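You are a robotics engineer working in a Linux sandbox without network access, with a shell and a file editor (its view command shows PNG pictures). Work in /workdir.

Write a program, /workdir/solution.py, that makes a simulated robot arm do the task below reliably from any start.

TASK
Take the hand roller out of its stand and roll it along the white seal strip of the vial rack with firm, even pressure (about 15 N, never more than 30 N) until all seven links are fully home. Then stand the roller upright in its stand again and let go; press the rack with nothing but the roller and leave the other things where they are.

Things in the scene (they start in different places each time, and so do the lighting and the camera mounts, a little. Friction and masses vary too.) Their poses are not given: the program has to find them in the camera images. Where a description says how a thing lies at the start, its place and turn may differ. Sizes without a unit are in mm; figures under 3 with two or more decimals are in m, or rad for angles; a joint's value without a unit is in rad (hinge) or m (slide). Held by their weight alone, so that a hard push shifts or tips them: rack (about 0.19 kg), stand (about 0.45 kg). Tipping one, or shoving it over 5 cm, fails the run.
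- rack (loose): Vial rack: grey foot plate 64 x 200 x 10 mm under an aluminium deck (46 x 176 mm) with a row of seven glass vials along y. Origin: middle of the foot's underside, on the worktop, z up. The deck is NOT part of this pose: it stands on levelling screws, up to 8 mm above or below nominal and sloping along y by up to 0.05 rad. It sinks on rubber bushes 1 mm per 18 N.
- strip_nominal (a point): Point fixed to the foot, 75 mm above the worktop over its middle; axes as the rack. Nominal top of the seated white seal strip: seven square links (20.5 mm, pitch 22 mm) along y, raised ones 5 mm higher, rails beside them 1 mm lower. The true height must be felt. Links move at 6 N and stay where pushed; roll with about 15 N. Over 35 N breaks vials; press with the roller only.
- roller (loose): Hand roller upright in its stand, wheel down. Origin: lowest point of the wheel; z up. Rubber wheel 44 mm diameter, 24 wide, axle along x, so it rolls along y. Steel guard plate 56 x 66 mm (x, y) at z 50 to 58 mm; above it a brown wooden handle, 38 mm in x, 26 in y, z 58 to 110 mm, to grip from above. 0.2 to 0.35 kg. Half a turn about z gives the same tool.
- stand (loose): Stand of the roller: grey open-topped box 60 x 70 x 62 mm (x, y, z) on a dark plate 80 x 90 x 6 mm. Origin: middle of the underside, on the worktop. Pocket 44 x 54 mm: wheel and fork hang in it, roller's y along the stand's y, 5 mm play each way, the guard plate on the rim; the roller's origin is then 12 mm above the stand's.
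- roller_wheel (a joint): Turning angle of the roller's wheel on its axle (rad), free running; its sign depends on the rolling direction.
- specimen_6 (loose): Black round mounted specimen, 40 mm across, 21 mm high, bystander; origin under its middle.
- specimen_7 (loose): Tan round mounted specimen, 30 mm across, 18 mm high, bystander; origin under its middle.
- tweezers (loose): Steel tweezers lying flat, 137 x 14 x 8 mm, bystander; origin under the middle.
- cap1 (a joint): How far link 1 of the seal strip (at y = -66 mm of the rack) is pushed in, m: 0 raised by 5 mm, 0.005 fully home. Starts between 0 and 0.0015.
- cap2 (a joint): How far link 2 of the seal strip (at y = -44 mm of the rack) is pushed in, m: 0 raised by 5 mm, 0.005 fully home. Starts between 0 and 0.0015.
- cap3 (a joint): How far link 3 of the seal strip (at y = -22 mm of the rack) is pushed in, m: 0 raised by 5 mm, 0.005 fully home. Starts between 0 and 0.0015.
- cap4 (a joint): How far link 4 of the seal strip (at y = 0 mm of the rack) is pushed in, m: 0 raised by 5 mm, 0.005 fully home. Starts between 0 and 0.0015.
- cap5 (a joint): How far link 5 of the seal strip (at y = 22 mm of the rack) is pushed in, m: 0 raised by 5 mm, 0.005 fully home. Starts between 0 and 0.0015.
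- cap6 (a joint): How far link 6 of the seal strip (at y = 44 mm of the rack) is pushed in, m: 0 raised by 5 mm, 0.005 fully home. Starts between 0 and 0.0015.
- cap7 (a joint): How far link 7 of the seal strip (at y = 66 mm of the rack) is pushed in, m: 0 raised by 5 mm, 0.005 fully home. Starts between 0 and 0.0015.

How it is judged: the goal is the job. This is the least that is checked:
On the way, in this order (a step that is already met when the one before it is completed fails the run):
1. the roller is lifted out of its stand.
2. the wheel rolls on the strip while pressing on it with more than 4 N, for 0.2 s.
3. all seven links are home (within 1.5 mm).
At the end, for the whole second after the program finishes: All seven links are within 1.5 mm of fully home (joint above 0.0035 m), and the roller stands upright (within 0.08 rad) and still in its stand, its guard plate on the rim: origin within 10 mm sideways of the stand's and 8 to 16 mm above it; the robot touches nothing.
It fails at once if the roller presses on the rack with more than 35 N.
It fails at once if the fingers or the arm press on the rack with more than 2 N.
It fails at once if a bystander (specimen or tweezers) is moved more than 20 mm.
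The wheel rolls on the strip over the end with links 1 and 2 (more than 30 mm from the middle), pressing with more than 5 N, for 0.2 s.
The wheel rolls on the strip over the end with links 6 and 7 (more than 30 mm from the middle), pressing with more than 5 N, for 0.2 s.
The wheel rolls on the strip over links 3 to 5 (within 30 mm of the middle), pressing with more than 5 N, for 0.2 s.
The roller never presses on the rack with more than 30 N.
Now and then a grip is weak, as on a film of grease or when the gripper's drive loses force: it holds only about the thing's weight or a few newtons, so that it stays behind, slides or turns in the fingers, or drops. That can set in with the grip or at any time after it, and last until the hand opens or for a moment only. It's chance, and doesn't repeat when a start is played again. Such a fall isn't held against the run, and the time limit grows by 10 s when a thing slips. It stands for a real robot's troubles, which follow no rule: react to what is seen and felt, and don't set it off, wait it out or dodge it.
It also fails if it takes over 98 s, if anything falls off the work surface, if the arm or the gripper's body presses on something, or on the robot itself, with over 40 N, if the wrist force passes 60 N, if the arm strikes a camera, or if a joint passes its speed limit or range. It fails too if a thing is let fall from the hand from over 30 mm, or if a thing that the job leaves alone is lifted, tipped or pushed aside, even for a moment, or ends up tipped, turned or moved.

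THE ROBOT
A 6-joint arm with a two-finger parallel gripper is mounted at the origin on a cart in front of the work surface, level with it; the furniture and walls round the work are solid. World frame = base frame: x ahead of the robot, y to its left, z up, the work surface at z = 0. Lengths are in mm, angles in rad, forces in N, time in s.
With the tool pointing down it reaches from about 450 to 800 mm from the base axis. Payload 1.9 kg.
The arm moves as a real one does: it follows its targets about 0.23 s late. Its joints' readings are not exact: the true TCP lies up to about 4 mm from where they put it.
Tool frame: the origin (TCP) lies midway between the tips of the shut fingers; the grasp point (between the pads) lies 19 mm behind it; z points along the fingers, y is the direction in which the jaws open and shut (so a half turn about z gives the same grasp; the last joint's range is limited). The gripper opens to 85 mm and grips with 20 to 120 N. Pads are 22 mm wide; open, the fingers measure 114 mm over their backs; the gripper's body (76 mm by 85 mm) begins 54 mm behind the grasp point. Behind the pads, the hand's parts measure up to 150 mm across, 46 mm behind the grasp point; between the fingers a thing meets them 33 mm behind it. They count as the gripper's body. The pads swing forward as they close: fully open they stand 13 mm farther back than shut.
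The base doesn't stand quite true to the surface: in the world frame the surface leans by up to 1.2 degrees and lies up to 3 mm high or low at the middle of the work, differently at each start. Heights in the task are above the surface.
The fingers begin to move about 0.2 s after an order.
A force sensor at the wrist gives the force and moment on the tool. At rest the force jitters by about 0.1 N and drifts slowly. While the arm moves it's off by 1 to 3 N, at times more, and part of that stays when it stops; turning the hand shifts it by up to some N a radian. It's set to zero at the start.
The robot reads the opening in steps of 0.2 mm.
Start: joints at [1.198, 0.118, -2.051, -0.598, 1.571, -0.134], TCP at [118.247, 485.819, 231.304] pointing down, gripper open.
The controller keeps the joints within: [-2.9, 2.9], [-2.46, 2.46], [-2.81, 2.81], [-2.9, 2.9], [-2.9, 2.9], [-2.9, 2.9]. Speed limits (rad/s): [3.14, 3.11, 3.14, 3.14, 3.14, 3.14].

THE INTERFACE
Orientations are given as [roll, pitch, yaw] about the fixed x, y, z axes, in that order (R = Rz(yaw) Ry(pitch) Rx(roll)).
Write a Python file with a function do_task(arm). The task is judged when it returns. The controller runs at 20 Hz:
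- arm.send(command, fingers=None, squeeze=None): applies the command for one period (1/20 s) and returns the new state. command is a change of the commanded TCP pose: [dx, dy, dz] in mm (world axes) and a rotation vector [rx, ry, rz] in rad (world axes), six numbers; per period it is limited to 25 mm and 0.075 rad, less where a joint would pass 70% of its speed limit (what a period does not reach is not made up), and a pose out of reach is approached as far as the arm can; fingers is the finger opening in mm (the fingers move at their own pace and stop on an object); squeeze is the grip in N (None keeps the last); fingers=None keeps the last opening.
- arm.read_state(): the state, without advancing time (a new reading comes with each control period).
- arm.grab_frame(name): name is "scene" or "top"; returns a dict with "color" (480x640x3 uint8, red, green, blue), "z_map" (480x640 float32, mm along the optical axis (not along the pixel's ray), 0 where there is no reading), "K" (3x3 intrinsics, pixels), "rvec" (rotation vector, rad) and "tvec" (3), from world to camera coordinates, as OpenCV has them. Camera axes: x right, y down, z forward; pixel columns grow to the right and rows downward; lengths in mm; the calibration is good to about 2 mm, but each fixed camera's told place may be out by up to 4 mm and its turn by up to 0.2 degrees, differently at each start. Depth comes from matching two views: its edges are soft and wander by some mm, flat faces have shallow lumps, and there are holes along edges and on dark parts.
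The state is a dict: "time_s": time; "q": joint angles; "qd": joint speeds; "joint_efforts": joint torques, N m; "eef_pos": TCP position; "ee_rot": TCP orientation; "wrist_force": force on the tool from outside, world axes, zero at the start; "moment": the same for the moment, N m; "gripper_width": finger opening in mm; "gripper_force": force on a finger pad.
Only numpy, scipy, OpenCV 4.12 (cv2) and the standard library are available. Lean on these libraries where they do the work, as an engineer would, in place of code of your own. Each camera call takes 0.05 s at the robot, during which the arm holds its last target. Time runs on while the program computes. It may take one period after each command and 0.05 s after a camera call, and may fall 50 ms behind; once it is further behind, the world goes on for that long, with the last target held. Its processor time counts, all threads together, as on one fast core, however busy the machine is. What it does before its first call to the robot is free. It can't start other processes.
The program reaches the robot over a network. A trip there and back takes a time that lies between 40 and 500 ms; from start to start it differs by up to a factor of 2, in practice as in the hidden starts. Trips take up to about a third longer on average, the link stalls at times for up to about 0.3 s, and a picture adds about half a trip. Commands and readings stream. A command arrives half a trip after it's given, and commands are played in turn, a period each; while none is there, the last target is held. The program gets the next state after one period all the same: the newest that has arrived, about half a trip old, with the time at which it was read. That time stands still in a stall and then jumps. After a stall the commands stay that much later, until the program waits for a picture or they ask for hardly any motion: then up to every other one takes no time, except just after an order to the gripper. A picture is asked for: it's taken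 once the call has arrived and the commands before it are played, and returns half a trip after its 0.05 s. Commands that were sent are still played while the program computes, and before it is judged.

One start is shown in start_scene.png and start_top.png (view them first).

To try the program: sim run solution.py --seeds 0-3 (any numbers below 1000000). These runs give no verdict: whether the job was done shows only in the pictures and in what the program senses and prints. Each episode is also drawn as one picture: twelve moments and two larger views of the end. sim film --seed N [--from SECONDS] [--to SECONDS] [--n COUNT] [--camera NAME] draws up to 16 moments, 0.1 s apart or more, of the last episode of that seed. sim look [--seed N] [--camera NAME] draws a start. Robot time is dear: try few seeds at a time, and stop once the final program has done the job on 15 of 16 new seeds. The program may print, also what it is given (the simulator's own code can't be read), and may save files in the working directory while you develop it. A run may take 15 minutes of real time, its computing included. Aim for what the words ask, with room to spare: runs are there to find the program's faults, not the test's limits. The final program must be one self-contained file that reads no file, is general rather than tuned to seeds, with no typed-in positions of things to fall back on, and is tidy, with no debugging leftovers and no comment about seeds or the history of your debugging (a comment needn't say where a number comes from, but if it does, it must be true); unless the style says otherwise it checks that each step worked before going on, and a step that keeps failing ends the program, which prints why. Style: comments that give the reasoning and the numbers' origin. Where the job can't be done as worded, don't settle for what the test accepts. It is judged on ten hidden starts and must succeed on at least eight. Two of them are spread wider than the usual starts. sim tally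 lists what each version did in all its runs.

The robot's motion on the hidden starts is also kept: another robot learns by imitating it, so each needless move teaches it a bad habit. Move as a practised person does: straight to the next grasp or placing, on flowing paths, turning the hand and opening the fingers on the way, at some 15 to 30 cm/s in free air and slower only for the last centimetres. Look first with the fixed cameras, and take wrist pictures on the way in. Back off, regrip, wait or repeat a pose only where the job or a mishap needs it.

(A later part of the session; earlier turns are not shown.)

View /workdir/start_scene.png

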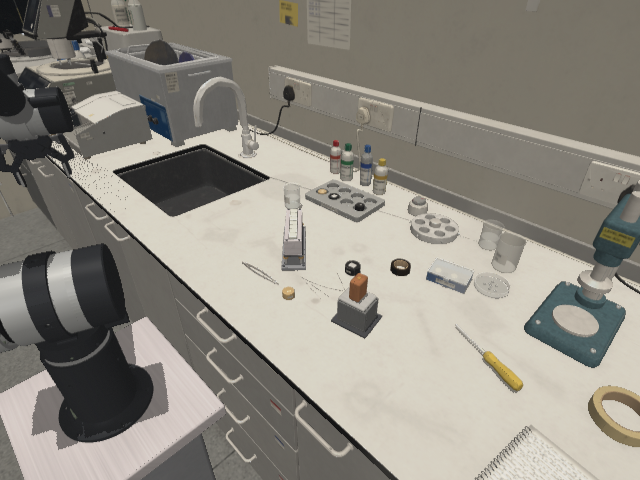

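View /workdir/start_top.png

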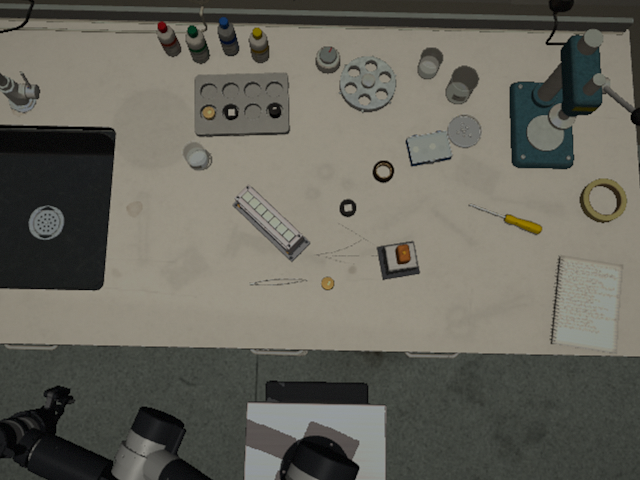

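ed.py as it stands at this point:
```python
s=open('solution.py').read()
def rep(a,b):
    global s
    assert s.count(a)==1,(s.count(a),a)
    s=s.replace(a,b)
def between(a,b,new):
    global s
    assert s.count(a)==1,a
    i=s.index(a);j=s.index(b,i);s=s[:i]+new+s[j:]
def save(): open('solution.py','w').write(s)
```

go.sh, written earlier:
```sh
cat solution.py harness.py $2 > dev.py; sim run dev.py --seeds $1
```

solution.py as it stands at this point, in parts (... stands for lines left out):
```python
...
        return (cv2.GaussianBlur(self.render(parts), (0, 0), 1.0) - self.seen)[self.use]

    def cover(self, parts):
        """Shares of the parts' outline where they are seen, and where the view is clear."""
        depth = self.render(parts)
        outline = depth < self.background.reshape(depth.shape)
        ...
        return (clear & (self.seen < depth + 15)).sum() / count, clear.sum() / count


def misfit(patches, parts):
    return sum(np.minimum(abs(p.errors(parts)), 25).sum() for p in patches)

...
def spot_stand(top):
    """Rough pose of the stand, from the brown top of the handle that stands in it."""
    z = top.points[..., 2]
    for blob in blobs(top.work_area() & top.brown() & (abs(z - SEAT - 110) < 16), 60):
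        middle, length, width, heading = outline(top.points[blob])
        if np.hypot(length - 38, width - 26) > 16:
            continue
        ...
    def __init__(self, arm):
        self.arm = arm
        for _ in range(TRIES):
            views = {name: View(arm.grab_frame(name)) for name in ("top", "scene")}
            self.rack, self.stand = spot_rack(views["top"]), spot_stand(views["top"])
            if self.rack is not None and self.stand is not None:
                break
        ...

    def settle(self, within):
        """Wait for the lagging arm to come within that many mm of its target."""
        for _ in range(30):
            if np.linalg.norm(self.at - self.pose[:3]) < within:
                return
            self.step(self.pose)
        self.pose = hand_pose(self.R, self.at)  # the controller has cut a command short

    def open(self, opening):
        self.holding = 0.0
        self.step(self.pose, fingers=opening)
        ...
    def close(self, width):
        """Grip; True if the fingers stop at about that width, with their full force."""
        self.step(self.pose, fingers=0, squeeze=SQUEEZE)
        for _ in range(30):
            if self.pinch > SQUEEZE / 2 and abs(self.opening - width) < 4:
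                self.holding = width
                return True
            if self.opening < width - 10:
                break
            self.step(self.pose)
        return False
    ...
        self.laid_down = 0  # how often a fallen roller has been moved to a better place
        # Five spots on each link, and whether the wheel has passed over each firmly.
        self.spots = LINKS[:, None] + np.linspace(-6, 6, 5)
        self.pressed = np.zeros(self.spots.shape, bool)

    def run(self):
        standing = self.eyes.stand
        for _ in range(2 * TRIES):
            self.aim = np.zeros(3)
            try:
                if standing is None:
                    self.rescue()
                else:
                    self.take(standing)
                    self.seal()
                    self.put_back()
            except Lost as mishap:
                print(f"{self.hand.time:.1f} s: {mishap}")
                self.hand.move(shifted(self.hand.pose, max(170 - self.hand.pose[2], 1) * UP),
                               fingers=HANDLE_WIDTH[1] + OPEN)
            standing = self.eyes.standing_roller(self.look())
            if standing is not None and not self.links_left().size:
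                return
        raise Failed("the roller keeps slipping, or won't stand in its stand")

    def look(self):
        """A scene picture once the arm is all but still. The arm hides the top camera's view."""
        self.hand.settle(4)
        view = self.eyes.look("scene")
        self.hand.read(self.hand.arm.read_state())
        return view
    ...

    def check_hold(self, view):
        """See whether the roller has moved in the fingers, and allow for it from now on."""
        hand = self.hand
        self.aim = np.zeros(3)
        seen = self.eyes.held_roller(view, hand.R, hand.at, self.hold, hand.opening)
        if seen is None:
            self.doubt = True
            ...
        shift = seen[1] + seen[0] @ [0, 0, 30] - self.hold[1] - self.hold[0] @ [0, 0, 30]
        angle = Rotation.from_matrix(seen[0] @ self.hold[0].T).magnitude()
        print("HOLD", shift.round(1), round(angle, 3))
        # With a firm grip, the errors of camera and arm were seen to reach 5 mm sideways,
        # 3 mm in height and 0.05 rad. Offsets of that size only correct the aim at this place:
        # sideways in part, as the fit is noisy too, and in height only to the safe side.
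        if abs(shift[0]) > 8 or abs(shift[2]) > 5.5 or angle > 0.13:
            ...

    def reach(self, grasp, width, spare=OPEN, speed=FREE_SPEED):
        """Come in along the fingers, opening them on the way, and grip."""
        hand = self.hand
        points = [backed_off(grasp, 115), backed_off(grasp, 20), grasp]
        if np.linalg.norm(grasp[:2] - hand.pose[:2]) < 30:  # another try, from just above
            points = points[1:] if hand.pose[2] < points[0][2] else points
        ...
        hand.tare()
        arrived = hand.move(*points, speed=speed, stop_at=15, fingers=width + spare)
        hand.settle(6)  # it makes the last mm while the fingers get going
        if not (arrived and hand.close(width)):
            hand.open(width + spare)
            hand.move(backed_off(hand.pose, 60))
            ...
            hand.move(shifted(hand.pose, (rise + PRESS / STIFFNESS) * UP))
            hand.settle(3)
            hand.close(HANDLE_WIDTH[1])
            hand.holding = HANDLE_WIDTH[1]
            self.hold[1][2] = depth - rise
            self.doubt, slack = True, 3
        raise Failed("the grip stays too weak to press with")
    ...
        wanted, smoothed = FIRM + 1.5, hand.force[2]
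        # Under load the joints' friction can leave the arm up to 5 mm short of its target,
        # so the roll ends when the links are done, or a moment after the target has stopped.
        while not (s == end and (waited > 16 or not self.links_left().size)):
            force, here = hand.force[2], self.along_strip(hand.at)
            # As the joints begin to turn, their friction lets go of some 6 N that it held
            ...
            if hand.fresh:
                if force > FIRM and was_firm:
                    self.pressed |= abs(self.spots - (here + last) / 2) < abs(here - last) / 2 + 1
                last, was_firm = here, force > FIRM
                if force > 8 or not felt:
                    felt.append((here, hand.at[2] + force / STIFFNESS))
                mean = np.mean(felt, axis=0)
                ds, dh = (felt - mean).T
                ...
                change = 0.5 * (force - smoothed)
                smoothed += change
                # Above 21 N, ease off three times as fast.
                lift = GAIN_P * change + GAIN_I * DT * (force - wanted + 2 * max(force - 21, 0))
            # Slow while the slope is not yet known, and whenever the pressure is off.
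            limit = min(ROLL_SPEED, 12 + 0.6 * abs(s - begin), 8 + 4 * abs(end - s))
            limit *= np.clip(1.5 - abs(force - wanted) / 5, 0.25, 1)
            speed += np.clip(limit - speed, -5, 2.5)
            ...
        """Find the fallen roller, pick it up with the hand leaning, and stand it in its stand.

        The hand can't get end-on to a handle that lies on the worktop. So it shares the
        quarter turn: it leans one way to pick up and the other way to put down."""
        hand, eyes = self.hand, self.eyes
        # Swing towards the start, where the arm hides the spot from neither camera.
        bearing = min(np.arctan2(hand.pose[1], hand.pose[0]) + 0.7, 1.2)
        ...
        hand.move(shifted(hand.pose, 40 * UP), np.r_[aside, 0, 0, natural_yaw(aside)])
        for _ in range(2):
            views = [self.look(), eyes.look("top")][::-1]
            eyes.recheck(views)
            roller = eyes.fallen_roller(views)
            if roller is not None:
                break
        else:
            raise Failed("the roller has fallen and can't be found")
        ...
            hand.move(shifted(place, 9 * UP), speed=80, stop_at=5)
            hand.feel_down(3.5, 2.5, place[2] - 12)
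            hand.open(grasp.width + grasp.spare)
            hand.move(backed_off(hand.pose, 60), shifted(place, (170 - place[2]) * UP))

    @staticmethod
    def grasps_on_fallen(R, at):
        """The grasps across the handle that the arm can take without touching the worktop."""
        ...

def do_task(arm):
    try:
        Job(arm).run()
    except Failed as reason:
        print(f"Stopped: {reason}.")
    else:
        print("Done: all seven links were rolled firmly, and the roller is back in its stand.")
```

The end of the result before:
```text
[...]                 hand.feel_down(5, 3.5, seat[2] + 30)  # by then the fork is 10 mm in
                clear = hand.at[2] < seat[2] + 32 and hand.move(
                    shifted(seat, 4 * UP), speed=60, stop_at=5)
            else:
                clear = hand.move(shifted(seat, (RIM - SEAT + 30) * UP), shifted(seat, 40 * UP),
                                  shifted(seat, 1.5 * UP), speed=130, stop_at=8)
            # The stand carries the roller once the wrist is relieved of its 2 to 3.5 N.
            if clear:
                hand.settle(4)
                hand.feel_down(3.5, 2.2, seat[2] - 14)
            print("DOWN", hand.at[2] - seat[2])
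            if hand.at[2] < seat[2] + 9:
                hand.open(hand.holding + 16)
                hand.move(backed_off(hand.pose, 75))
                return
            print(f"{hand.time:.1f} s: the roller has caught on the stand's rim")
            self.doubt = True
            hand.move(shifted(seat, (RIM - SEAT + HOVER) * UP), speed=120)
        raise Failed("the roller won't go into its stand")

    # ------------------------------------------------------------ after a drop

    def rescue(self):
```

```bash
cd /workdir; python3 rs.py logs/r1799219907357.pkl logs/r1799219907543.pkl
```

View /workdir/a.png

```text
logs/r1799219907357.pkl [ 464.85 -277.47   -0.33   81.77    0.01] [578.25  44.29  -0.24] (array([[ 0.86,  0.2 ,  0.47],
       [ 0.51, -0.33, -0.79],
       [-0.01,  0.92, -0.39]]), array([601.4 , -49.54,  52.61]))
  ==> 16 False None 0.04
logs/r1799219907543.pkl [444.71 236.85   0.16  72.45   0.02] [ 461.33 -292.13   -0.21] (array([[ 0.17, -0.6 , -0.78],
       [-0.12, -0.8 ,  0.59],
       [-0.98, -0.01, -0.2 ]]), array([ 433.76, -123.43,   37.9 ]))
  ==> 0 False None 0.03
```

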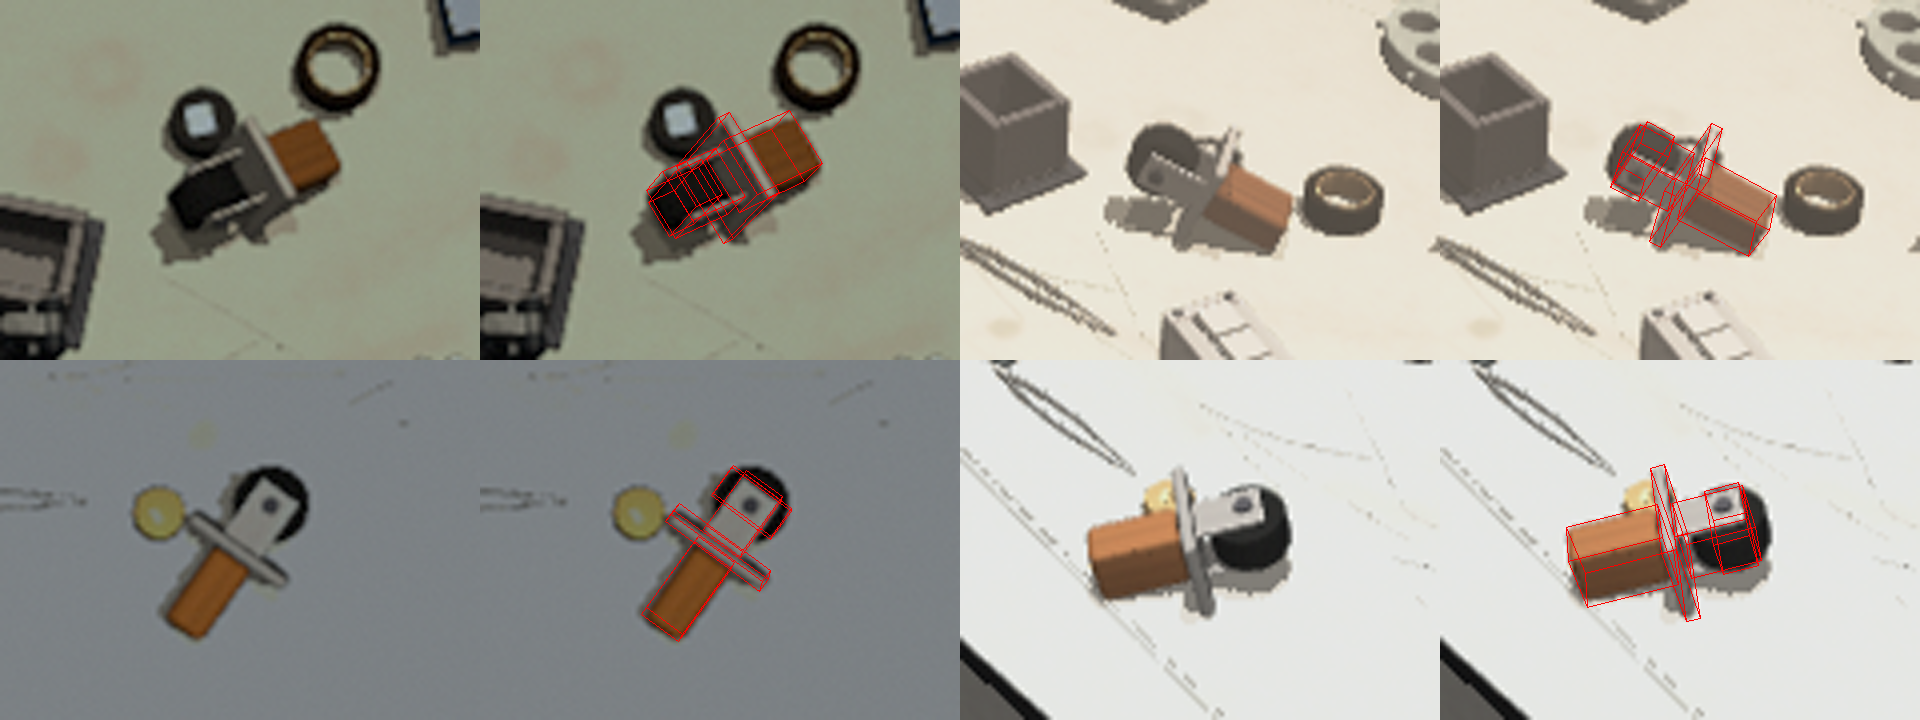

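```bash
cd /workdir; cat > e6.py <<'E'
import ed,re
ed.s=re.sub(r'\n *print\("(HOLD|SEAT|FELT|STAND|DOWN|PLAN)".*','',ed.s)
from ed import rep,between,save
between('''        """Shares of the parts' outline''','''def misfit''','''        """The share of the parts' outline in which they are indeed seen."""
        depth = self.render(parts)
        outline = depth < self.background.reshape(depth.shape)
        return (outline & self.use & (abs(self.seen - depth) < 15)).sum() / max(outline.sum(), 1)


''')
ed.s=re.sub(r'(\.cover\(.*\))\[0\]',r'\1',ed.s)
rep('''    for blob in blobs(top.work_area() & top.brown() & (abs(z - SEAT - 110) < 16), 60):
''','''    high = top.work_area() & (abs(z - SEAT - 110) < 16)
    for blob in blobs(high & top.brown(), 60) + blobs(high, 60):  # failing colour, by shape
''')
rep('''            views = {name: View(arm.grab_frame(name)) for name in ("top", "scene")}
''','''            asked = arm.read_state()["time_s"]
            frames = {name: arm.grab_frame(name) for name in ("top", "scene")}
            # A picture takes 0.05 s and one and a half trips over the network.
            self.trip = max((arm.read_state()["time_s"] - asked) / 2 - 0.05, 0) / 1.5
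            views = {name: View(frame) for name, frame in frames.items()}
''')
rep('''        hand = self.hand
        axis = turn''','''        hand = self.hand
        pace = min(1, 0.45 / (0.27 + self.eyes.trip))  # a slow link needs a slower loop
        axis = turn''')
rep('''                lift = GAIN_P * change + GAIN_I * DT * (force - wanted + 2 * max(force - 21, 0))''','''                excess = force - wanted + 2 * max(force - 21, 0)
                lift = GAIN_P * change + pace * GAIN_I * DT * excess''')
rep("limit = min(ROLL_SPEED,","limit = pace * min(ROLL_SPEED,")
rep("(waited > 16 or","(waited * pace > 16 or")
rep('''        for _ in range(30):
            if self.pinch > SQUEEZE / 2 and abs(self.opening - width) < 4:
                self.holding = width
                return True
            if self.opening < width - 10:
                break
''','''        on_handle = 0
        for _ in range(40):
            if abs(self.opening - width) < 3:
                if self.pinch > SQUEEZE / 2:
                    self.holding = width
                    return True
                on_handle += self.fresh
            if on_handle > 10 or self.opening < width - 10:
                break
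''')
between("        if not (arrived and hand.close(width)):","    def take(",'''        for _ in range(2 if arrived else 0):
            if hand.close(width):
                return
            hand.open(width + spare)
        hand.move(backed_off(hand.pose, 60))
        raise Lost("no firm grip on the handle")

''')
rep('''            hand.holding = HANDLE_WIDTH[1]
''','''            hand.holding = HANDLE_WIDTH[1]  # so that an empty hand is noticed at the next step
''')
rep('''            eyes.recheck(views)
''','''            eyes.recheck(views)
            if eyes.standing_roller(views[0]) is not None:  # the arm had only hidden it
                return
''')
rep('''            standing = self.eyes.standing_roller(self.look())
''','''            standing = self.eyes.standing_roller(self.look())
            if standing is None and self.seen_standing is not None:
                standing = self.seen_standing
''') if 0 else None
between("    def run(self):","    def look(self):",'''    def run(self):
        standing = self.eyes.stand  # the roller's place in its stand, or None if it isn't there
        for _ in range(2 * TRIES):
            self.aim = np.zeros(3)
            try:
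                if standing is None:
                    standing = self.rescue()
                else:
                    self.take(standing)
                    self.seal()
                    self.put_back()
                    standing = None
            except Lost as mishap:
                print(f"{self.hand.time:.1f} s: {mishap}")
                self.hand.move(shifted(self.hand.pose, max(170 - self.hand.pose[2], 1) * UP),
                               fingers=HANDLE_WIDTH[1] + OPEN)
                standing = None
            if standing is None:
                standing = self.eyes.standing_roller(self.look())
            if standing is not None and not self.links_left().size:
                return
        raise Failed("the roller keeps slipping, or won't stand in its stand")

''')
rep('''            if eyes.standing_roller(views[0]) is not None:  # the arm had only hidden it
                return
''','''            standing = eyes.standing_roller(views[0])
            if standing is not None:
                return standing
''')
rep('''to put down."""''','''to put down.
        Returns the roller's place if it turns out to be in its stand after all."""''')
rep('''shifted(place, (170 - place[2]) * UP))
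''','''shifted(place, (170 - place[2]) * UP))
        return None
''')
rep('''        self.pressed = np.zeros(self.spots.shape, bool)
''','''        self.pressed = np.zeros(self.spots.shape, bool)
        self.forces = []  # the pressure while rolling, for the report
''')
rep('''                last, was_firm = here, force > FIRM
''','''                last, was_firm = here, force > FIRM
                self.forces.append(force)
''')
rep('''        Job(arm).run()
''','''        job = Job(arm)
        job.run()
''')
rep('''        print("Done: all seven links were rolled firmly, and the roller is back in its stand.")''','''        print(f"Done: all seven links rolled at {np.median(job.forces):.0f} N "
              f"(at most {max(job.forces):.0f} N), and the roller is seen back in its stand.")''')
rep("were seen to reach 5 mm sideways,\n        # 3 mm in height and 0.05 rad.","were seen to reach 5 mm sideways,\n        # 3 mm in height and 0.08 rad.")
save()
E
python3 e6.py; awk 'length>100{print FILENAME": "FNR}' solution.py; sed -n '1,/^class Job/p' solution.py; python3 -m pyflakes solution.py 2>&1 | head
```

```bash
cd /workdir; cat > inj_second.py <<'E'
# independent check: roll the strip a second time; a link still raised would show as a sideways bump
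_seal=Job.seal
def _s(self):
    _seal(self); a=self.hand.arm; n=len(a.L); self.pressed[:]=False; self.roll(LINKS[0]-8)
    ax=turn(z=self.eyes.rack[2])[:,1]
    for nm,LL in(('first',[l for l in a.L[:n] if 'roll' in l['tag']]),('second',a.L[n+20:])):
        f=np.array([l['f']@ax for l in LL]); print(nm,'pass: force along strip',f.min().round(1),f.max().round(1))
Job.seal=_s
E
sh go.sh 33-34 inj_second.py
```

```text
"""Roll the seal strip of a vial rack home with a hand roller, then put the roller back.

Both fixed cameras find the rack and the roller's stand, by fitting box models to their
depth maps. The strip's height and slope are felt with the wrist's force sensor. Before the
wheel meets the strip or the stand, the scene camera checks how the roller sits in the hand.

Units are mm, rad, N and s. All poses are in the bench frame: the world frame, levelled so
that the worktop is z = 0. Sizes of things come from the task's description unless a
comment says otherwise.
"""
import itertools
from collections import namedtuple

import cv2
import numpy as np
from scipy.interpolate import BSpline
from scipy.spatial import cKDTree
from scipy.spatial.transform import Rotation

cv2.setNumThreads(1)  # the time of all threads is charged, so more of them gain nothing

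DT = 0.05
UP = np.array([0.0, 0.0, 1.0])
PIVOT = np.array([550.0, 0.0, 0.0])  # a point within reach about which the worktop is levelled

RIM = 62.0            # top of the stand
SEAT = 12.0           # height of the roller's origin when it stands in the stand
RAISED = 4.2          # a link starts 3.5 to 5 mm above its seat
LINKS = 22.0 * np.arange(-3, 4)
# Fingertips above the roller's origin: 9 mm clear of the guard plate, and the handle's top
# 9 mm clear of the palm, which leaves room both ways for the cameras' and the arm's errors.
GRIP_HEIGHT = 67.0
SQUEEZE = 80.0        # holds the 15 N push by friction several times over
OPEN = 29.0           # opening beyond the handle's width on the way in: 14 mm on each side
# The handle can slide 43 mm before it leaves the pads. The roller is carried this far above
# whatever it is to meet, so that even a slide not yet noticed knocks nothing.
HOVER = 42.0
CARRY = 150.0         # the roller's origin at the top of a carry; the rack is at most 93 high

PRESS = 15.0
FIRM = 9.0            # the links' 6 N plus the force sensor's error of up to 3 N
# Measured on this arm, pressing on the rack: 10 N per mm of the arm's own reading.
STIFFNESS = 10.0
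# Integral (mm/s per N) and proportional (mm per N) gains. Measured: a command makes 5 to
# 7.5 N per mm and shows in the readings 0.35 s later. So the loop crosses over at about
# 2 rad/s, and the proportional gain stays well below one.
GAIN_I, GAIN_P = 0.28, 0.07
ROLL_SPEED = 24.0
FREE_SPEED = 290.0
ACCELERATION = 700.0
TURN = 280.0          # mm of path that a radian of turn counts for: about 1 rad/s at most
TRIES = 4

# The arm, fitted to its joint and TCP readings: height of the shoulder, upper arm plus
# forearm, fourth joint to wrist, the wrist's sideways offset, and wrist to TCP.
SHOULDER, ARM, WRIST_LINK, WRIST_OFFSET, HAND_LENGTH = 264.0, 647.0, 214.0, 67.0, 224.0


class Failed(Exception):
    """A step that can't be mended: the program ends."""


class Lost(Exception):
    """The roller is not in the fingers."""


# ---------------------------------------------------------------- shapes

def turn(x=0.0, y=0.0, z=0.0):
    return Rotation.from_rotvec([x, y, z]).as_matrix()


def nearest_half_turn(angle, to):
    """Rack, stand, roller and grasp are all the same after half a turn."""
    return to + (angle - to + np.pi / 2) % np.pi - np.pi / 2


def box(size_x, size_y, z0, z1, x=0.0, y=0.0):
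    return np.array([[x - size_x / 2, y - size_y / 2, z0],
                     [x + size_x / 2, y + size_y / 2, z1]], np.float32)


def corners(b):
    return np.array(list(itertools.product(*b.T)))


def lowest(R, at, boxes):
    return at[2] + min(np.minimum(lo * R[2], hi * R[2]).sum() for lo, hi in boxes)


def inside(points, boxes, margin):
    return np.any([np.all((points > lo - margin) & (points < hi + margin), axis=-1)
                   for lo, hi in boxes], axis=0)


STAND = [box(80, 90, 0, 6), box(8, 70, 6, RIM, x=-26), box(8, 70, 6, RIM, x=26),
         box(60, 8, 6, RIM, y=-31), box(60, 8, 6, RIM, y=31)]
# Guard plate, handle, fork (sized from pictures), and three boxes for the round wheel.
ROLLER = [box(56, 66, 50, 58), box(38, 26, 58, 110), box(34, 26, 10, 50),
          box(24, 42, 12, 32), box(24, 20, 1, 43), box(24, 33, 5.5, 38.5)]
HANDLE_MIDDLE = np.array([0.0, 0.0, 84.0])
HANDLE_WIDTH = (38.0, 26.0)  # along the roller's x and y
FOOT = [box(64, 200, 0, 10)]
# Deck and raised strip, from the seated strip's top; the deck's depth is from pictures.
DECK = [box(46, 176, -48, -1), box(20.5, 152.5, -1, RAISED)]


def finger_boxes(opening):
    """In the hand's frame: origin at the TCP, y along the jaws, z back towards the wrist."""
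    return [box(22, 14, 0, 50, y=side * (opening / 2 + 7)) for side in (-1, 1)]


def hand_boxes(opening):
    """Fingers, their linkage and the gripper's body up to the wrist, in the same frame."""
    return finger_boxes(opening) + [box(30, opening + 60, 38, 58), box(40, 150, 58, 80),
                                    box(76, 85, 72, HAND_LENGTH + 60)]


# A model is a list of parts, and a part is (rotation, position, boxes).

def rack_model(p):
    x, y, yaw, height, slope = p
    return [(turn(z=yaw), np.array([x, y, 0]), FOOT),
            (turn(z=yaw) @ turn(x=slope), np.array([x, y, height]), DECK)]


def stand_model(p):
    return [(turn(z=p[2]), np.array([p[0], p[1], 0]), STAND)]


def seated_model(p):
    return [(turn(z=p[2]), np.array([p[0], p[1], SEAT]), ROLLER[:2])]


def full_stand_model(p):
    return stand_model(p) + seated_model(p)


# The fits' difference steps: each moves an outline by about half a pixel.
RACK_STEPS = (1.5, 1.5, 0.015, 1.0, 0.01)
STAND_STEPS = (1.5, 1.5, 0.04)


# ---------------------------------------------------------------- seeing

class Level:
    """The bench frame: where the worktop lies in the world."""

    def __init__(self, tilt, origin):
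        self.tilt, self.origin = tilt, origin

    @classmethod
    def fit(cls, points):
        x, y, z = points.T
        # Within reach, and within what a lean of 1.2 degrees and the cameras' errors allow.
        p = points[(x > 380) & (x < 800) & (abs(y) < 400) & (abs(z) < 25)]
        if len(p) < 500:
            raise Failed("the worktop is not in view")
        terms = np.c_[p[:, :2] - PIVOT[:2], np.ones(len(p))]
        keep = np.ones(len(p), bool)
        for tolerance in (10, 6, 5, 5):  # down to twice the depth noise, shedding low things
            c = np.linalg.lstsq(terms[keep], p[keep, 2], rcond=None)[0]
            keep = abs(terms @ c - p[:, 2]) < tolerance
        return cls(turn(x=c[1], y=-c[0]), PIVOT + c[2] * UP)

    def to_bench(self, point):
        return (point - self.origin) @ self.tilt + PIVOT


class View:
    """One picture, with a ray and a point in the bench frame for each pixel."""

    def __init__(self, frame, level=None):
        self.color = frame["color"]
        self.depth = np.asarray(frame["z_map"], np.float32)
        self.valid = self.depth > 0
        self.K = K = np.asarray(frame["K"], float)
        R = cv2.Rodrigues(np.asarray(frame["rvec"], float))[0]
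        eye = -R.T @ np.ravel(frame["tvec"])
        v, u = np.indices(self.depth.shape, np.float32)
        rays = np.stack([(u - K[0, 2]) / K[0, 0], (v - K[1, 2]) / K[1, 1], np.ones_like(u)], -1)
        self.level = level or Level.fit(
            (rays[::3, ::3] * self.depth[::3, ::3, None]).reshape(-1, 3) @ R + eye)
        self.R = R @ self.level.tilt
        self.eye = self.level.to_bench(eye)
        self.rays = rays.astype(np.float32) @ self.R.astype(np.float32)
        self.points = self.rays * self.depth[..., None] + self.eye.astype(np.float32)

    def brown(self):
        """Ratios of colours, which the lighting changes far less than their brightness."""
        r, g, b = np.moveaxis(self.color.astype(np.float32), -1, 0)
        return (r > 1.25 * g) & (r > 1.6 * b) & (r > 25)

    def work_area(self):
        x, y = self.points[..., 0], self.points[..., 1]
        return self.valid & (x > 280) & (np.hypot(x, y) < 880)  # the reach, generously

    def window(self, parts, pad):
        points = np.vstack([corners(b) @ R.T + t for R, t, boxes in parts for b in boxes])
        image = (points - self.eye) @ self.R.T @ self.K.T
        uv = image[:, :2] / image[:, 2:]
        size = np.array(self.depth.shape[::-1])
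        lo = np.clip(uv.min(0) - pad, 0, size - 2).astype(int)
        hi = np.clip(uv.max(0) + pad + 1, lo + 2, size).astype(int)
        return np.s_[lo[1]:hi[1], lo[0]:hi[0]]


class Patch:
    """A window of a view, in which a model's depth is compared with the depth seen."""

    def __init__(self, view, window, others=(), far=np.inf):
        """`others` are parts that stay put; whatever lies beyond `far` is just background."""
        self.eye = view.eye
        self.points = view.points[window]
        self.seen = np.minimum(view.depth[window], far)
        self.use = view.valid[window].copy()
        self.rays = np.ascontiguousarray(view.rays[window].reshape(-1, 3).T)
        self.background = np.minimum(-self.eye[2] / self.rays[2], far).astype(np.float32)
        self.background = self.render(others).ravel()

    def render(self, parts):
        """Depth of the nearest box along each ray, by the slab method."""
        depth = self.background
        for R, t, boxes in parts:
            inverse = 1 / (R.T.astype(np.float32) @ self.rays + np.float32(1e-9))
            eye = ((self.eye - t) @ R).astype(np.float32)
            for lo, hi in boxes:
                a, b = (lo - eye)[:, None] * inverse, (hi - eye)[:, None] * inverse
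                enter, leave = np.minimum(a, b).max(0), np.maximum(a, b).min(0)
                depth = np.where((enter < leave) & (enter < depth), enter, depth)
        return depth.reshape(self.seen.shape)

    def errors(self, parts):
        # Blurred by a pixel, as the camera's own depth edges are.
        return (cv2.GaussianBlur(self.render(parts), (0, 0), 1.0) - self.seen)[self.use]

    def cover(self, parts):
        """The share of the parts' outline in which they are indeed seen."""
        depth = self.render(parts)
        outline = depth < self.background.reshape(depth.shape)
        return (outline & self.use & (abs(self.seen - depth) < 15)).sum() / max(outline.sum(), 1)


def misfit(patches, parts):
    return sum(np.minimum(abs(p.errors(parts)), 25).sum() for p in patches)


def fit(patches, model, start, steps):
    """Robust Gauss-Newton. Rendered outlines move by whole pixels, so it needs the coarse
    central differences given in `steps`, not a library solver's tiny ones."""
    def errors(q):
        parts = model(q)
        return np.concatenate([patch.errors(parts) for patch in patches])

    p = np.array(start, float)
    for _ in range(10):
        r = errors(p)
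        J = np.array([(errors(p + s) - errors(p - s)) / 2 for s in np.diag(steps)])
        weighted = J / (1 + (r / 12) ** 2)  # Cauchy: beyond 12 mm it is something else
        move = np.clip(np.linalg.solve(weighted @ J.T + np.eye(len(p)), -weighted @ r), -3, 3)
        p += move * steps
        if abs(move).max() < 0.1:
            break
    return p


def refine(view, model, start, steps, others=()):
    """The model's fitted parameters, or None if too little of it is seen there."""
    patch = Patch(view, view.window(model(start), 7), others)
    patch.use &= patch.seen > patch.render(model(start)) - 100  # not the arm, in front of it
    p = fit([patch], model, start, steps)
    return p if patch.cover(model(p)) > 0.55 else None


def blobs(mask, least):
    """Connected regions of at least `least` pixels, the largest first."""
    _, labels, stats, _ = cv2.connectedComponentsWithStats(mask.astype(np.uint8))
    areas = stats[1:, cv2.CC_STAT_AREA]
    return [labels == i + 1 for i in np.argsort(-areas) if areas[i] >= least]


def outline(points):
    """Middle, length, width and direction of the length of the rectangle round the points."""
    middle, (a, b), angle = cv2.minAreaRect(np.ascontiguousarray(points[:, :2], np.float32))
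    return middle, max(a, b), min(a, b), np.radians(angle) + (0 if a > b else np.pi / 2)


def spot_rack(top):
    """Rough pose of the flat-topped thing that is most like the deck in size."""
    z = top.points[..., 2]
    found = []
    # The deck's top lies at 75 +- 12 mm, and covers about 1500 pixels.
    for blob in blobs(top.work_area() & (z > 54) & (z < 100), 600):
        middle, length, width, heading = outline(top.points[blob])
        pose = [*middle, nearest_half_turn(heading - np.pi / 2, 0), np.median(z[blob]), 0]
        found.append((np.hypot(length - 178, width - 50), pose))  # soft edges add a little
    error, pose = min(found, default=(np.inf, None))
    return pose if error < 30 else None


def spot_stand(top):
    """Rough pose of the stand, from the brown top of the handle that stands in it."""
    z = top.points[..., 2]
    high = top.work_area() & (abs(z - SEAT - 110) < 16)
    for blob in blobs(high & top.brown(), 60) + blobs(high, 60):  # failing colour, by shape
        middle, length, width, heading = outline(top.points[blob])
        if np.hypot(length - 38, width - 26) > 16:
            continue
        # So small an outline gives a poor angle; the whole model tells x from y safely.
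        poses = [[*middle, nearest_half_turn(heading + a, 0)]
                 for a in np.arange(12) * np.pi / 12]
        patch = Patch(top, top.window(full_stand_model(poses[0]), 10))
        pose = min(poses, key=lambda p: misfit([patch], full_stand_model(p)))
        if patch.cover(full_stand_model(pose)) > 0.55:
            return pose
    return None


class Eyes:
    """The two fixed cameras, and what they have seen of the rack and the stand."""

    def __init__(self, arm):
        self.arm = arm
        for _ in range(TRIES):
            asked = arm.read_state()["time_s"]
            frames = {name: arm.grab_frame(name) for name in ("top", "scene")}
            # A picture takes 0.05 s and one and a half trips over the network.
            self.trip = max((arm.read_state()["time_s"] - asked) / 2 - 0.05, 0) / 1.5
            views = {name: View(frame) for name, frame in frames.items()}
            self.rack, self.stand = spot_rack(views["top"]), spot_stand(views["top"])
            if self.rack is not None and self.stand is not None:
                break
        else:
            raise Failed("can't find the " + ("rack" if self.rack is None else "roller"))
        self.first = views["top"]
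        self.levels = {name: view.level for name, view in views.items()}
        tilts = Rotation.from_matrix([level.tilt for level in self.levels.values()])
        self.bench = Level(tilts.mean().as_matrix(),
                           np.mean([level.origin for level in self.levels.values()], axis=0))

        # The cameras err by some mm each, independently, so their mean is the best guess.
        racks = {name: refine(view, rack_model, self.rack, RACK_STEPS,
                              full_stand_model(self.stand)) for name, view in views.items()}
        stands = {name: refine(view, full_stand_model, self.stand, STAND_STEPS,
                               rack_model(self.rack)) for name, view in views.items()}
        self.rack = self.mean(racks.values(), "rack")
        self.stand = self.mean(stands.values(), "stand")
        # Soft edges pull the fitted deck down by 2 mm; the strip's own pixels put that right.
        R, at, _ = rack_model(self.rack)[1]
        near = [view.points[view.window(rack_model(self.rack), 0)] for view in views.values()]
        near = (np.vstack([p.reshape(-1, 3) for p in near]) - at) @ R
        self.rack[3] += np.median(near[inside(near, [box(12, 140, -8, 18)], 0), 2]) - RAISED
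        # Each camera is then shifted to agree with that mean in its later pictures.
        for name, level in self.levels.items():
            shifts = [seen[:2] - agreed[:2] for seen, agreed in
                      ((racks[name], self.rack), (stands[name], self.stand)) if seen is not None]
            if shifts:
                level.origin = level.origin + np.r_[np.mean(shifts, axis=0), 0]

    @staticmethod
    def mean(fits, name):
        fits = [p for p in fits if p is not None]
        if not fits:
            raise Failed(f"what was taken for the {name} doesn't have its shape")
        return np.mean(fits, axis=0)

    def look(self, name):
        return View(self.arm.grab_frame(name), self.levels[name])

    def surroundings(self):
        return rack_model(self.rack) + stand_model(self.stand)

    def recheck(self, views):
        """Find rack and stand again after a fall, which may have knocked them."""
        for name, model, steps in (("rack", rack_model, RACK_STEPS),
                                   ("stand", stand_model, STAND_STEPS)):
            known = getattr(self, name)
            fits = [refine(view, model, known, steps) for view in views]
            fits = [p for p in fits if p is not None]
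            if fits:
                seen = np.mean(fits, axis=0)
                if np.hypot(*(seen - known)[:2]) > 2.5 or abs(seen[2] - known[2]) > 0.05:
                    known[:3] = seen[:3]

    def held_roller(self, view, hand_R, hand_at, hold, opening):
        """The roller's pose in the hand's frame, or None if it can't be made out.

        Between flat pads it can shift and turn about the jaws' axis, and nothing else."""
        hold_R, hold_at = hold
        centre = hold_at + hold_R @ [0, 0, 50]  # turned about its middle, shift and turn part

        def in_hand(p):
            swing = turn(y=p[3])
            return swing @ hold_R, centre + p[:3] + swing @ (hold_at - centre)

        def model(p):
            R, at = in_hand(p)
            return [(hand_R @ R, hand_at + hand_R @ at, ROLLER),
                    (hand_R, hand_at + hand_R[:, 1] * p[1], finger_boxes(opening))]

        # It slides along the fingers, and turns about the pads, 35 mm from its middle.
        starts = [np.array([-35 * np.sin(a), 0, z, a])
                  for z in (8, 0, -8, -16, -24, -32, -40) for a in (-0.4, -0.2, 0, 0.2, 0.4)]
        window = view.window([model(p)[0] for p in starts], 4)
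        patch = Patch(view, window, self.surroundings(), (hand_at - view.eye) @ view.R[2] + 110)
        behind_tips = (patch.points - hand_at) @ hand_R[:, 2]
        patch.use &= (behind_tips < 25) | (patch.seen < view.depth[window])  # not hand or arm
        start = min(starts, key=lambda p: misfit([patch], model(p)))
        p = fit([patch], model, start, (1.5, 1.5, 1.5, 0.04))
        R, at, _ = model(p)[0]
        if patch.cover([(R, at, ROLLER[:1] + ROLLER[2:])]) < 0.5:
            return None
        # Soft edges shave its corners: on average it was seen 2.5 mm too far from the camera.
        towards = (view.eye - at) * [1, 1, 0]
        p[:3] += 2.5 * (towards / np.linalg.norm(towards)) @ hand_R
        return in_hand(p)

    def standing_roller(self, view):
        """The roller's (x, y, yaw) if it is seen upright in its stand, else None."""
        def model(p):
            return [(turn(z=p[2]), np.array([p[0], p[1], p[3]]), ROLLER[:2])]

        p = refine(view, model, [*self.stand, SEAT], (*STAND_STEPS, 1.0), self.surroundings())
        # The pocket's play and the fit's error; on the rim or askew it stands much higher.
        if p is None or np.hypot(*(p[:2] - self.stand[:2])) > 12 or abs(p[3] - SEAT) > 5:
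            return None
        return p[:3]

    @staticmethod
    def obstacles(top, roller_R, roller_at):
        """Points on all that stands on the worktop, other than the roller."""
        depth = cv2.medianBlur(top.depth, 3)
        points = (top.rays * depth[..., None] + top.eye)[top.work_area() & (depth > 0)]
        points = points[(points[:, 2] > 11) & (points[:, 2] < 190)]  # over noise, under the arm
        return points[~inside((points - roller_at) @ roller_R, ROLLER, 11)]

    def fallen_roller(self, views):
        """Pose of the roller wherever it has come to lie, or None."""
        top = views[0]
        new_brown = top.work_area() & top.brown() & ~cv2.dilate(
            (self.first.brown() & (self.first.points[..., 2] < 100)).astype(np.uint8),
            np.ones((3, 3))).astype(bool)
        for blob in blobs(new_brown & (top.points[..., 2] > 6), 50)[:2]:
            handle = np.median(top.points[blob], axis=0) - 13 * UP  # half its thickness down
            around = [(np.eye(3), handle, [box(190, 190, -30, 50)])]
            patches = [Patch(v, v.window(around, 2), self.surroundings()) for v in views]

            def model_from(R0):
                def model(p):
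                    R = turn(*p[3:]) @ R0
                    return [(R, p[:3] - R @ [0, 0, 54], ROLLER)]
                return model

            # On a side it rests on the guard's edge and either end, up to 0.37 rad off level.
            # The steeper guesses are for a roller that leans on something.
            guesses = [turn(z=heading) @ turn(y=np.pi / 2 + rise) @ turn(z=side)
                       for heading in np.arange(16) * np.pi / 8
                       for rise in (-1.2, -0.7, -0.3, 0, 0.3) for side in (0, np.pi / 2)]
            starts = [(model_from(R), np.r_[handle - R @ (HANDLE_MIDDLE - 54 * UP), 0, 0, 0])
                      for R in guesses]
            starts.sort(key=lambda s: misfit(patches[:1], s[0](s[1])))
            fits = [model(fit(patches, model, p, (1.5,) * 3 + (0.04,) * 3))
                    for model, p in starts[:5]]
            best = min(fits, key=lambda parts: misfit(patches, parts))
            if patches[0].cover(best) > 0.6:
                return best[0][:2]
        return None


# ---------------------------------------------------------------- moving

# A hand pose is [x, y, z, lean about x, lean about y, yaw]; all angles zero is pointing down.

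def hand_rotation(pose):
    return turn(x=pose[3], y=pose[4]) @ turn(z=pose[5])


def natural_yaw(at):
    """The base's angle, and so the yaw with the last joint at zero, for a wrist above `at`."""
    return np.arctan2(at[1], at[0]) - np.arcsin(WRIST_OFFSET / np.hypot(at[0], at[1]))


def comfortable(pose):
    """Whether the arm can take this leaning pose, away from its limits and off the worktop."""
    R = hand_rotation(pose)
    wrist = pose[:3] + HAND_LENGTH * R[:, 2]
    link = np.cross(turn(z=natural_yaw(wrist))[:, 1], R[:, 2])
    if np.linalg.norm(link) < 0.4:  # the fourth and the last joint would line up
        return False
    link /= np.linalg.norm(link)
    fourth = wrist - WRIST_LINK * link
    last_joint = np.arccos(np.clip(link @ R[:, 0], -1, 1))
    return (last_joint < 2.8 and fourth[2] > 120 and np.hypot(*fourth[:2]) > 190
            and np.linalg.norm(fourth - SHOULDER * UP) < ARM - 15)


def hand_pose(R, at):
    lean = Rotation.align_vectors([R[:, 2]], [UP])[0]
    spin = lean.as_matrix().T @ R
    middle = natural_yaw(at)
    yaw = middle + (np.arctan2(spin[1, 0], spin[0, 0]) - middle + np.pi) % (2 * np.pi) - np.pi
    return np.r_[at, lean.as_rotvec()[:2], yaw]


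def shifted(pose, by):
    return np.r_[pose[:3] + by, pose[3:]]


def backed_off(pose, distance):
    return shifted(pose, hand_rotation(pose)[:, 2] * distance)


def timed_path(points, speed):
    """A pose for each period along a quadratic spline. The path runs straight as far as the
    middle between points in line, and rounds the corners from there."""
    degree = min(2, len(points) - 1)
    knots = np.r_[[0] * degree, np.linspace(0, 1, len(points) - degree + 1), [1] * degree]
    path = BSpline(knots, np.array(points), degree)(np.linspace(0, 1, 300))
    legs = np.diff(path * [1, 1, 1, TURN, TURN, TURN], axis=0)
    ds = np.linalg.norm(legs, axis=1) + 1e-9
    s = np.r_[0, np.cumsum(ds)]
    bend = np.linalg.norm(np.diff(legs / ds[:, None], axis=0), axis=1) / ds[1:] + 1e-9
    v2 = np.r_[0, np.minimum(speed ** 2, 1.5 * ACCELERATION / bend), 0]
    gain = 2 * ACCELERATION * s
    v2 = np.minimum.accumulate(v2 - gain) + gain
    v2 = np.minimum.accumulate((v2 + gain)[::-1])[::-1] - gain
    v = np.sqrt(np.maximum(v2, 1e-9))
    t = np.r_[0, np.cumsum(2 * ds / (v[1:] + v[:-1]))]
    ticks = np.linspace(0, t[-1], int(t[-1] / DT) + 2)[1:]
    return np.array([np.interp(ticks, t, column) for column in path.T]).T


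class Hand:
    """The arm, commanded and read in the bench frame."""

    def __init__(self, arm, bench):
        self.arm, self.bench = arm, bench
        self.time = None
        self.zero = np.zeros(3)
        self.holding = 0.0  # width of what the fingers should be holding
        self.read(arm.read_state())
        self.pose = hand_pose(self.R, self.at)  # the commanded pose

    def read(self, state):
        self.fresh = state["time_s"] != self.time  # a stalled link repeats its last reading
        self.time = state["time_s"]
        self.at = self.bench.to_bench(np.asarray(state["eef_pos"], float))
        tool = Rotation.from_euler("xyz", state["ee_rot"]).as_matrix()
        self.R = self.bench.tilt.T @ tool @ np.diag([1, -1, -1])
        self.force = np.asarray(state["wrist_force"]) @ self.bench.tilt - self.zero
        self.opening, self.pinch = state["gripper_width"], state["gripper_force"]

    def tare(self):
        """Zero the force here, with the roller's weight and the sensor's drift so far."""
        self.zero, self.force = self.zero + self.force, np.zeros(3)

    def step(self, pose, **grip):
        spin = Rotation.from_matrix(hand_rotation(pose) @ hand_rotation(self.pose).T)
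        tilt = self.bench.tilt
        command = np.r_[tilt @ (pose[:3] - self.pose[:3]), tilt @ spin.as_rotvec()]
        self.pose = np.array(pose)
        self.read(self.arm.send(command, **grip))
        if self.opening < self.holding - 10:
            self.holding = 0.0
            raise Lost("the roller slipped out of the fingers")

    def move(self, *points, speed=FREE_SPEED, stop_at=np.inf, **grip):
        """Follow a path. If pushed up with more than `stop_at`, stop and return False."""
        for pose in timed_path([self.pose, *points], speed):
            self.step(pose, **grip)
            grip = {}
            if self.force[2] > stop_at:
                self.halt()
                return False
        return True

    def halt(self):
        """Take back the part of a descent that the arm has not yet made."""
        while self.pose[2] < self.at[2]:
            self.step(shifted(self.pose, min(self.at[2] - self.pose[2] + 0.5, 20) * UP))

    def settle(self, within):
        """Wait for the lagging arm to come within that many mm of its target."""
        for _ in range(30):
            if np.linalg.norm(self.at - self.pose[:3]) < within:
                return
            self.step(self.pose)
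        self.pose = hand_pose(self.R, self.at)  # the controller has cut a command short

    def open(self, opening):
        self.holding = 0.0
        self.step(self.pose, fingers=opening)
        for _ in range(40):
            if self.opening > opening - 3:
                return
            self.step(self.pose)
        raise Failed("the fingers don't open")

    def close(self, width):
        """Grip; True if the fingers stop at about that width, with their full force."""
        self.step(self.pose, fingers=0, squeeze=SQUEEZE)
        on_handle = 0
        for _ in range(40):
            if abs(self.opening - width) < 3:
                if self.pinch > SQUEEZE / 2:
                    self.holding = width
                    return True
                on_handle += self.fresh
            if on_handle > 10 or self.opening < width - 10:
                break
            self.step(self.pose)
        return False

    def feel_down(self, force, lead, floor):
        """Descend until pushed up with `force`; False if the height `floor` comes first.

        The command leads the arm's reading by at most `lead` mm, and by less as the force
        builds up. That bounds the force, whatever the delay and however hard the contact.
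        A slow creep adds the last newtons, which the joints' friction would withhold."""
        for _ in range(500):
            if self.force[2] > force:
                return True
            if self.at[2] < floor:
                break
            short = PRESS - self.force[2]
            z = self.at[2] - lead * min(short / PRESS, 1)
            if self.fresh and self.force[2] > 7:
                z = min(z, self.pose[2] - GAIN_I * short * DT)
            self.step(shifted(self.pose, np.clip(z - self.pose[2], -0.6, 0) * UP))
        return False


# ---------------------------------------------------------------- the job

# The hand's pose, the roller's pose in the hand, the handle's width between the pads, how
# much wider the fingers open, and how awkward the grasp is.
Grasp = namedtuple("Grasp", "pose hold width spare cost")


class Job:
```

```text
seed 33: ran (34.19 s, 0.15 s of it while the program computed)
  peaks (forces smoothed over 0.04 s; joint_speed as a share of its limit): {'wrist_N': 17.29, 'joint_speed': 0.19}
  printed:
    first pass: force along strip -4.8 0.4
    second pass: force along strip -0.2 1.2
    Done: all seven links rolled at 14 N (at most 20 N), and the roller is seen back in its stand.
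    roll N min/mean/max 7.8 14.3 20.3 sd 1.8 minpinch 78 logs/r1799220033158.pkl
seed 34: ran (31.87 s, 0.17 s of it while the program computed)
  peaks (forces smoothed over 0.04 s; joint_speed as a share of its limit): {'wrist_N': 15.66, 'joint_speed': 0.26}
  printed:
    first pass: force along strip -4.3 0.9
    second pass: force along strip 0.7 1.9
    Done: all seven links rolled at 15 N (at most 18 N), and the roller is seen back in its stand.
    roll N min/mean/max 9.8 14.6 18.5 sd 1.3 minpinch 78 logs/r1799220027002.pkl
seed 33 drawn, picture: /workdir/pics/film_45_33.png
seed 34 drawn, picture: /workdir/pics/film_45_34.png
2 run
```

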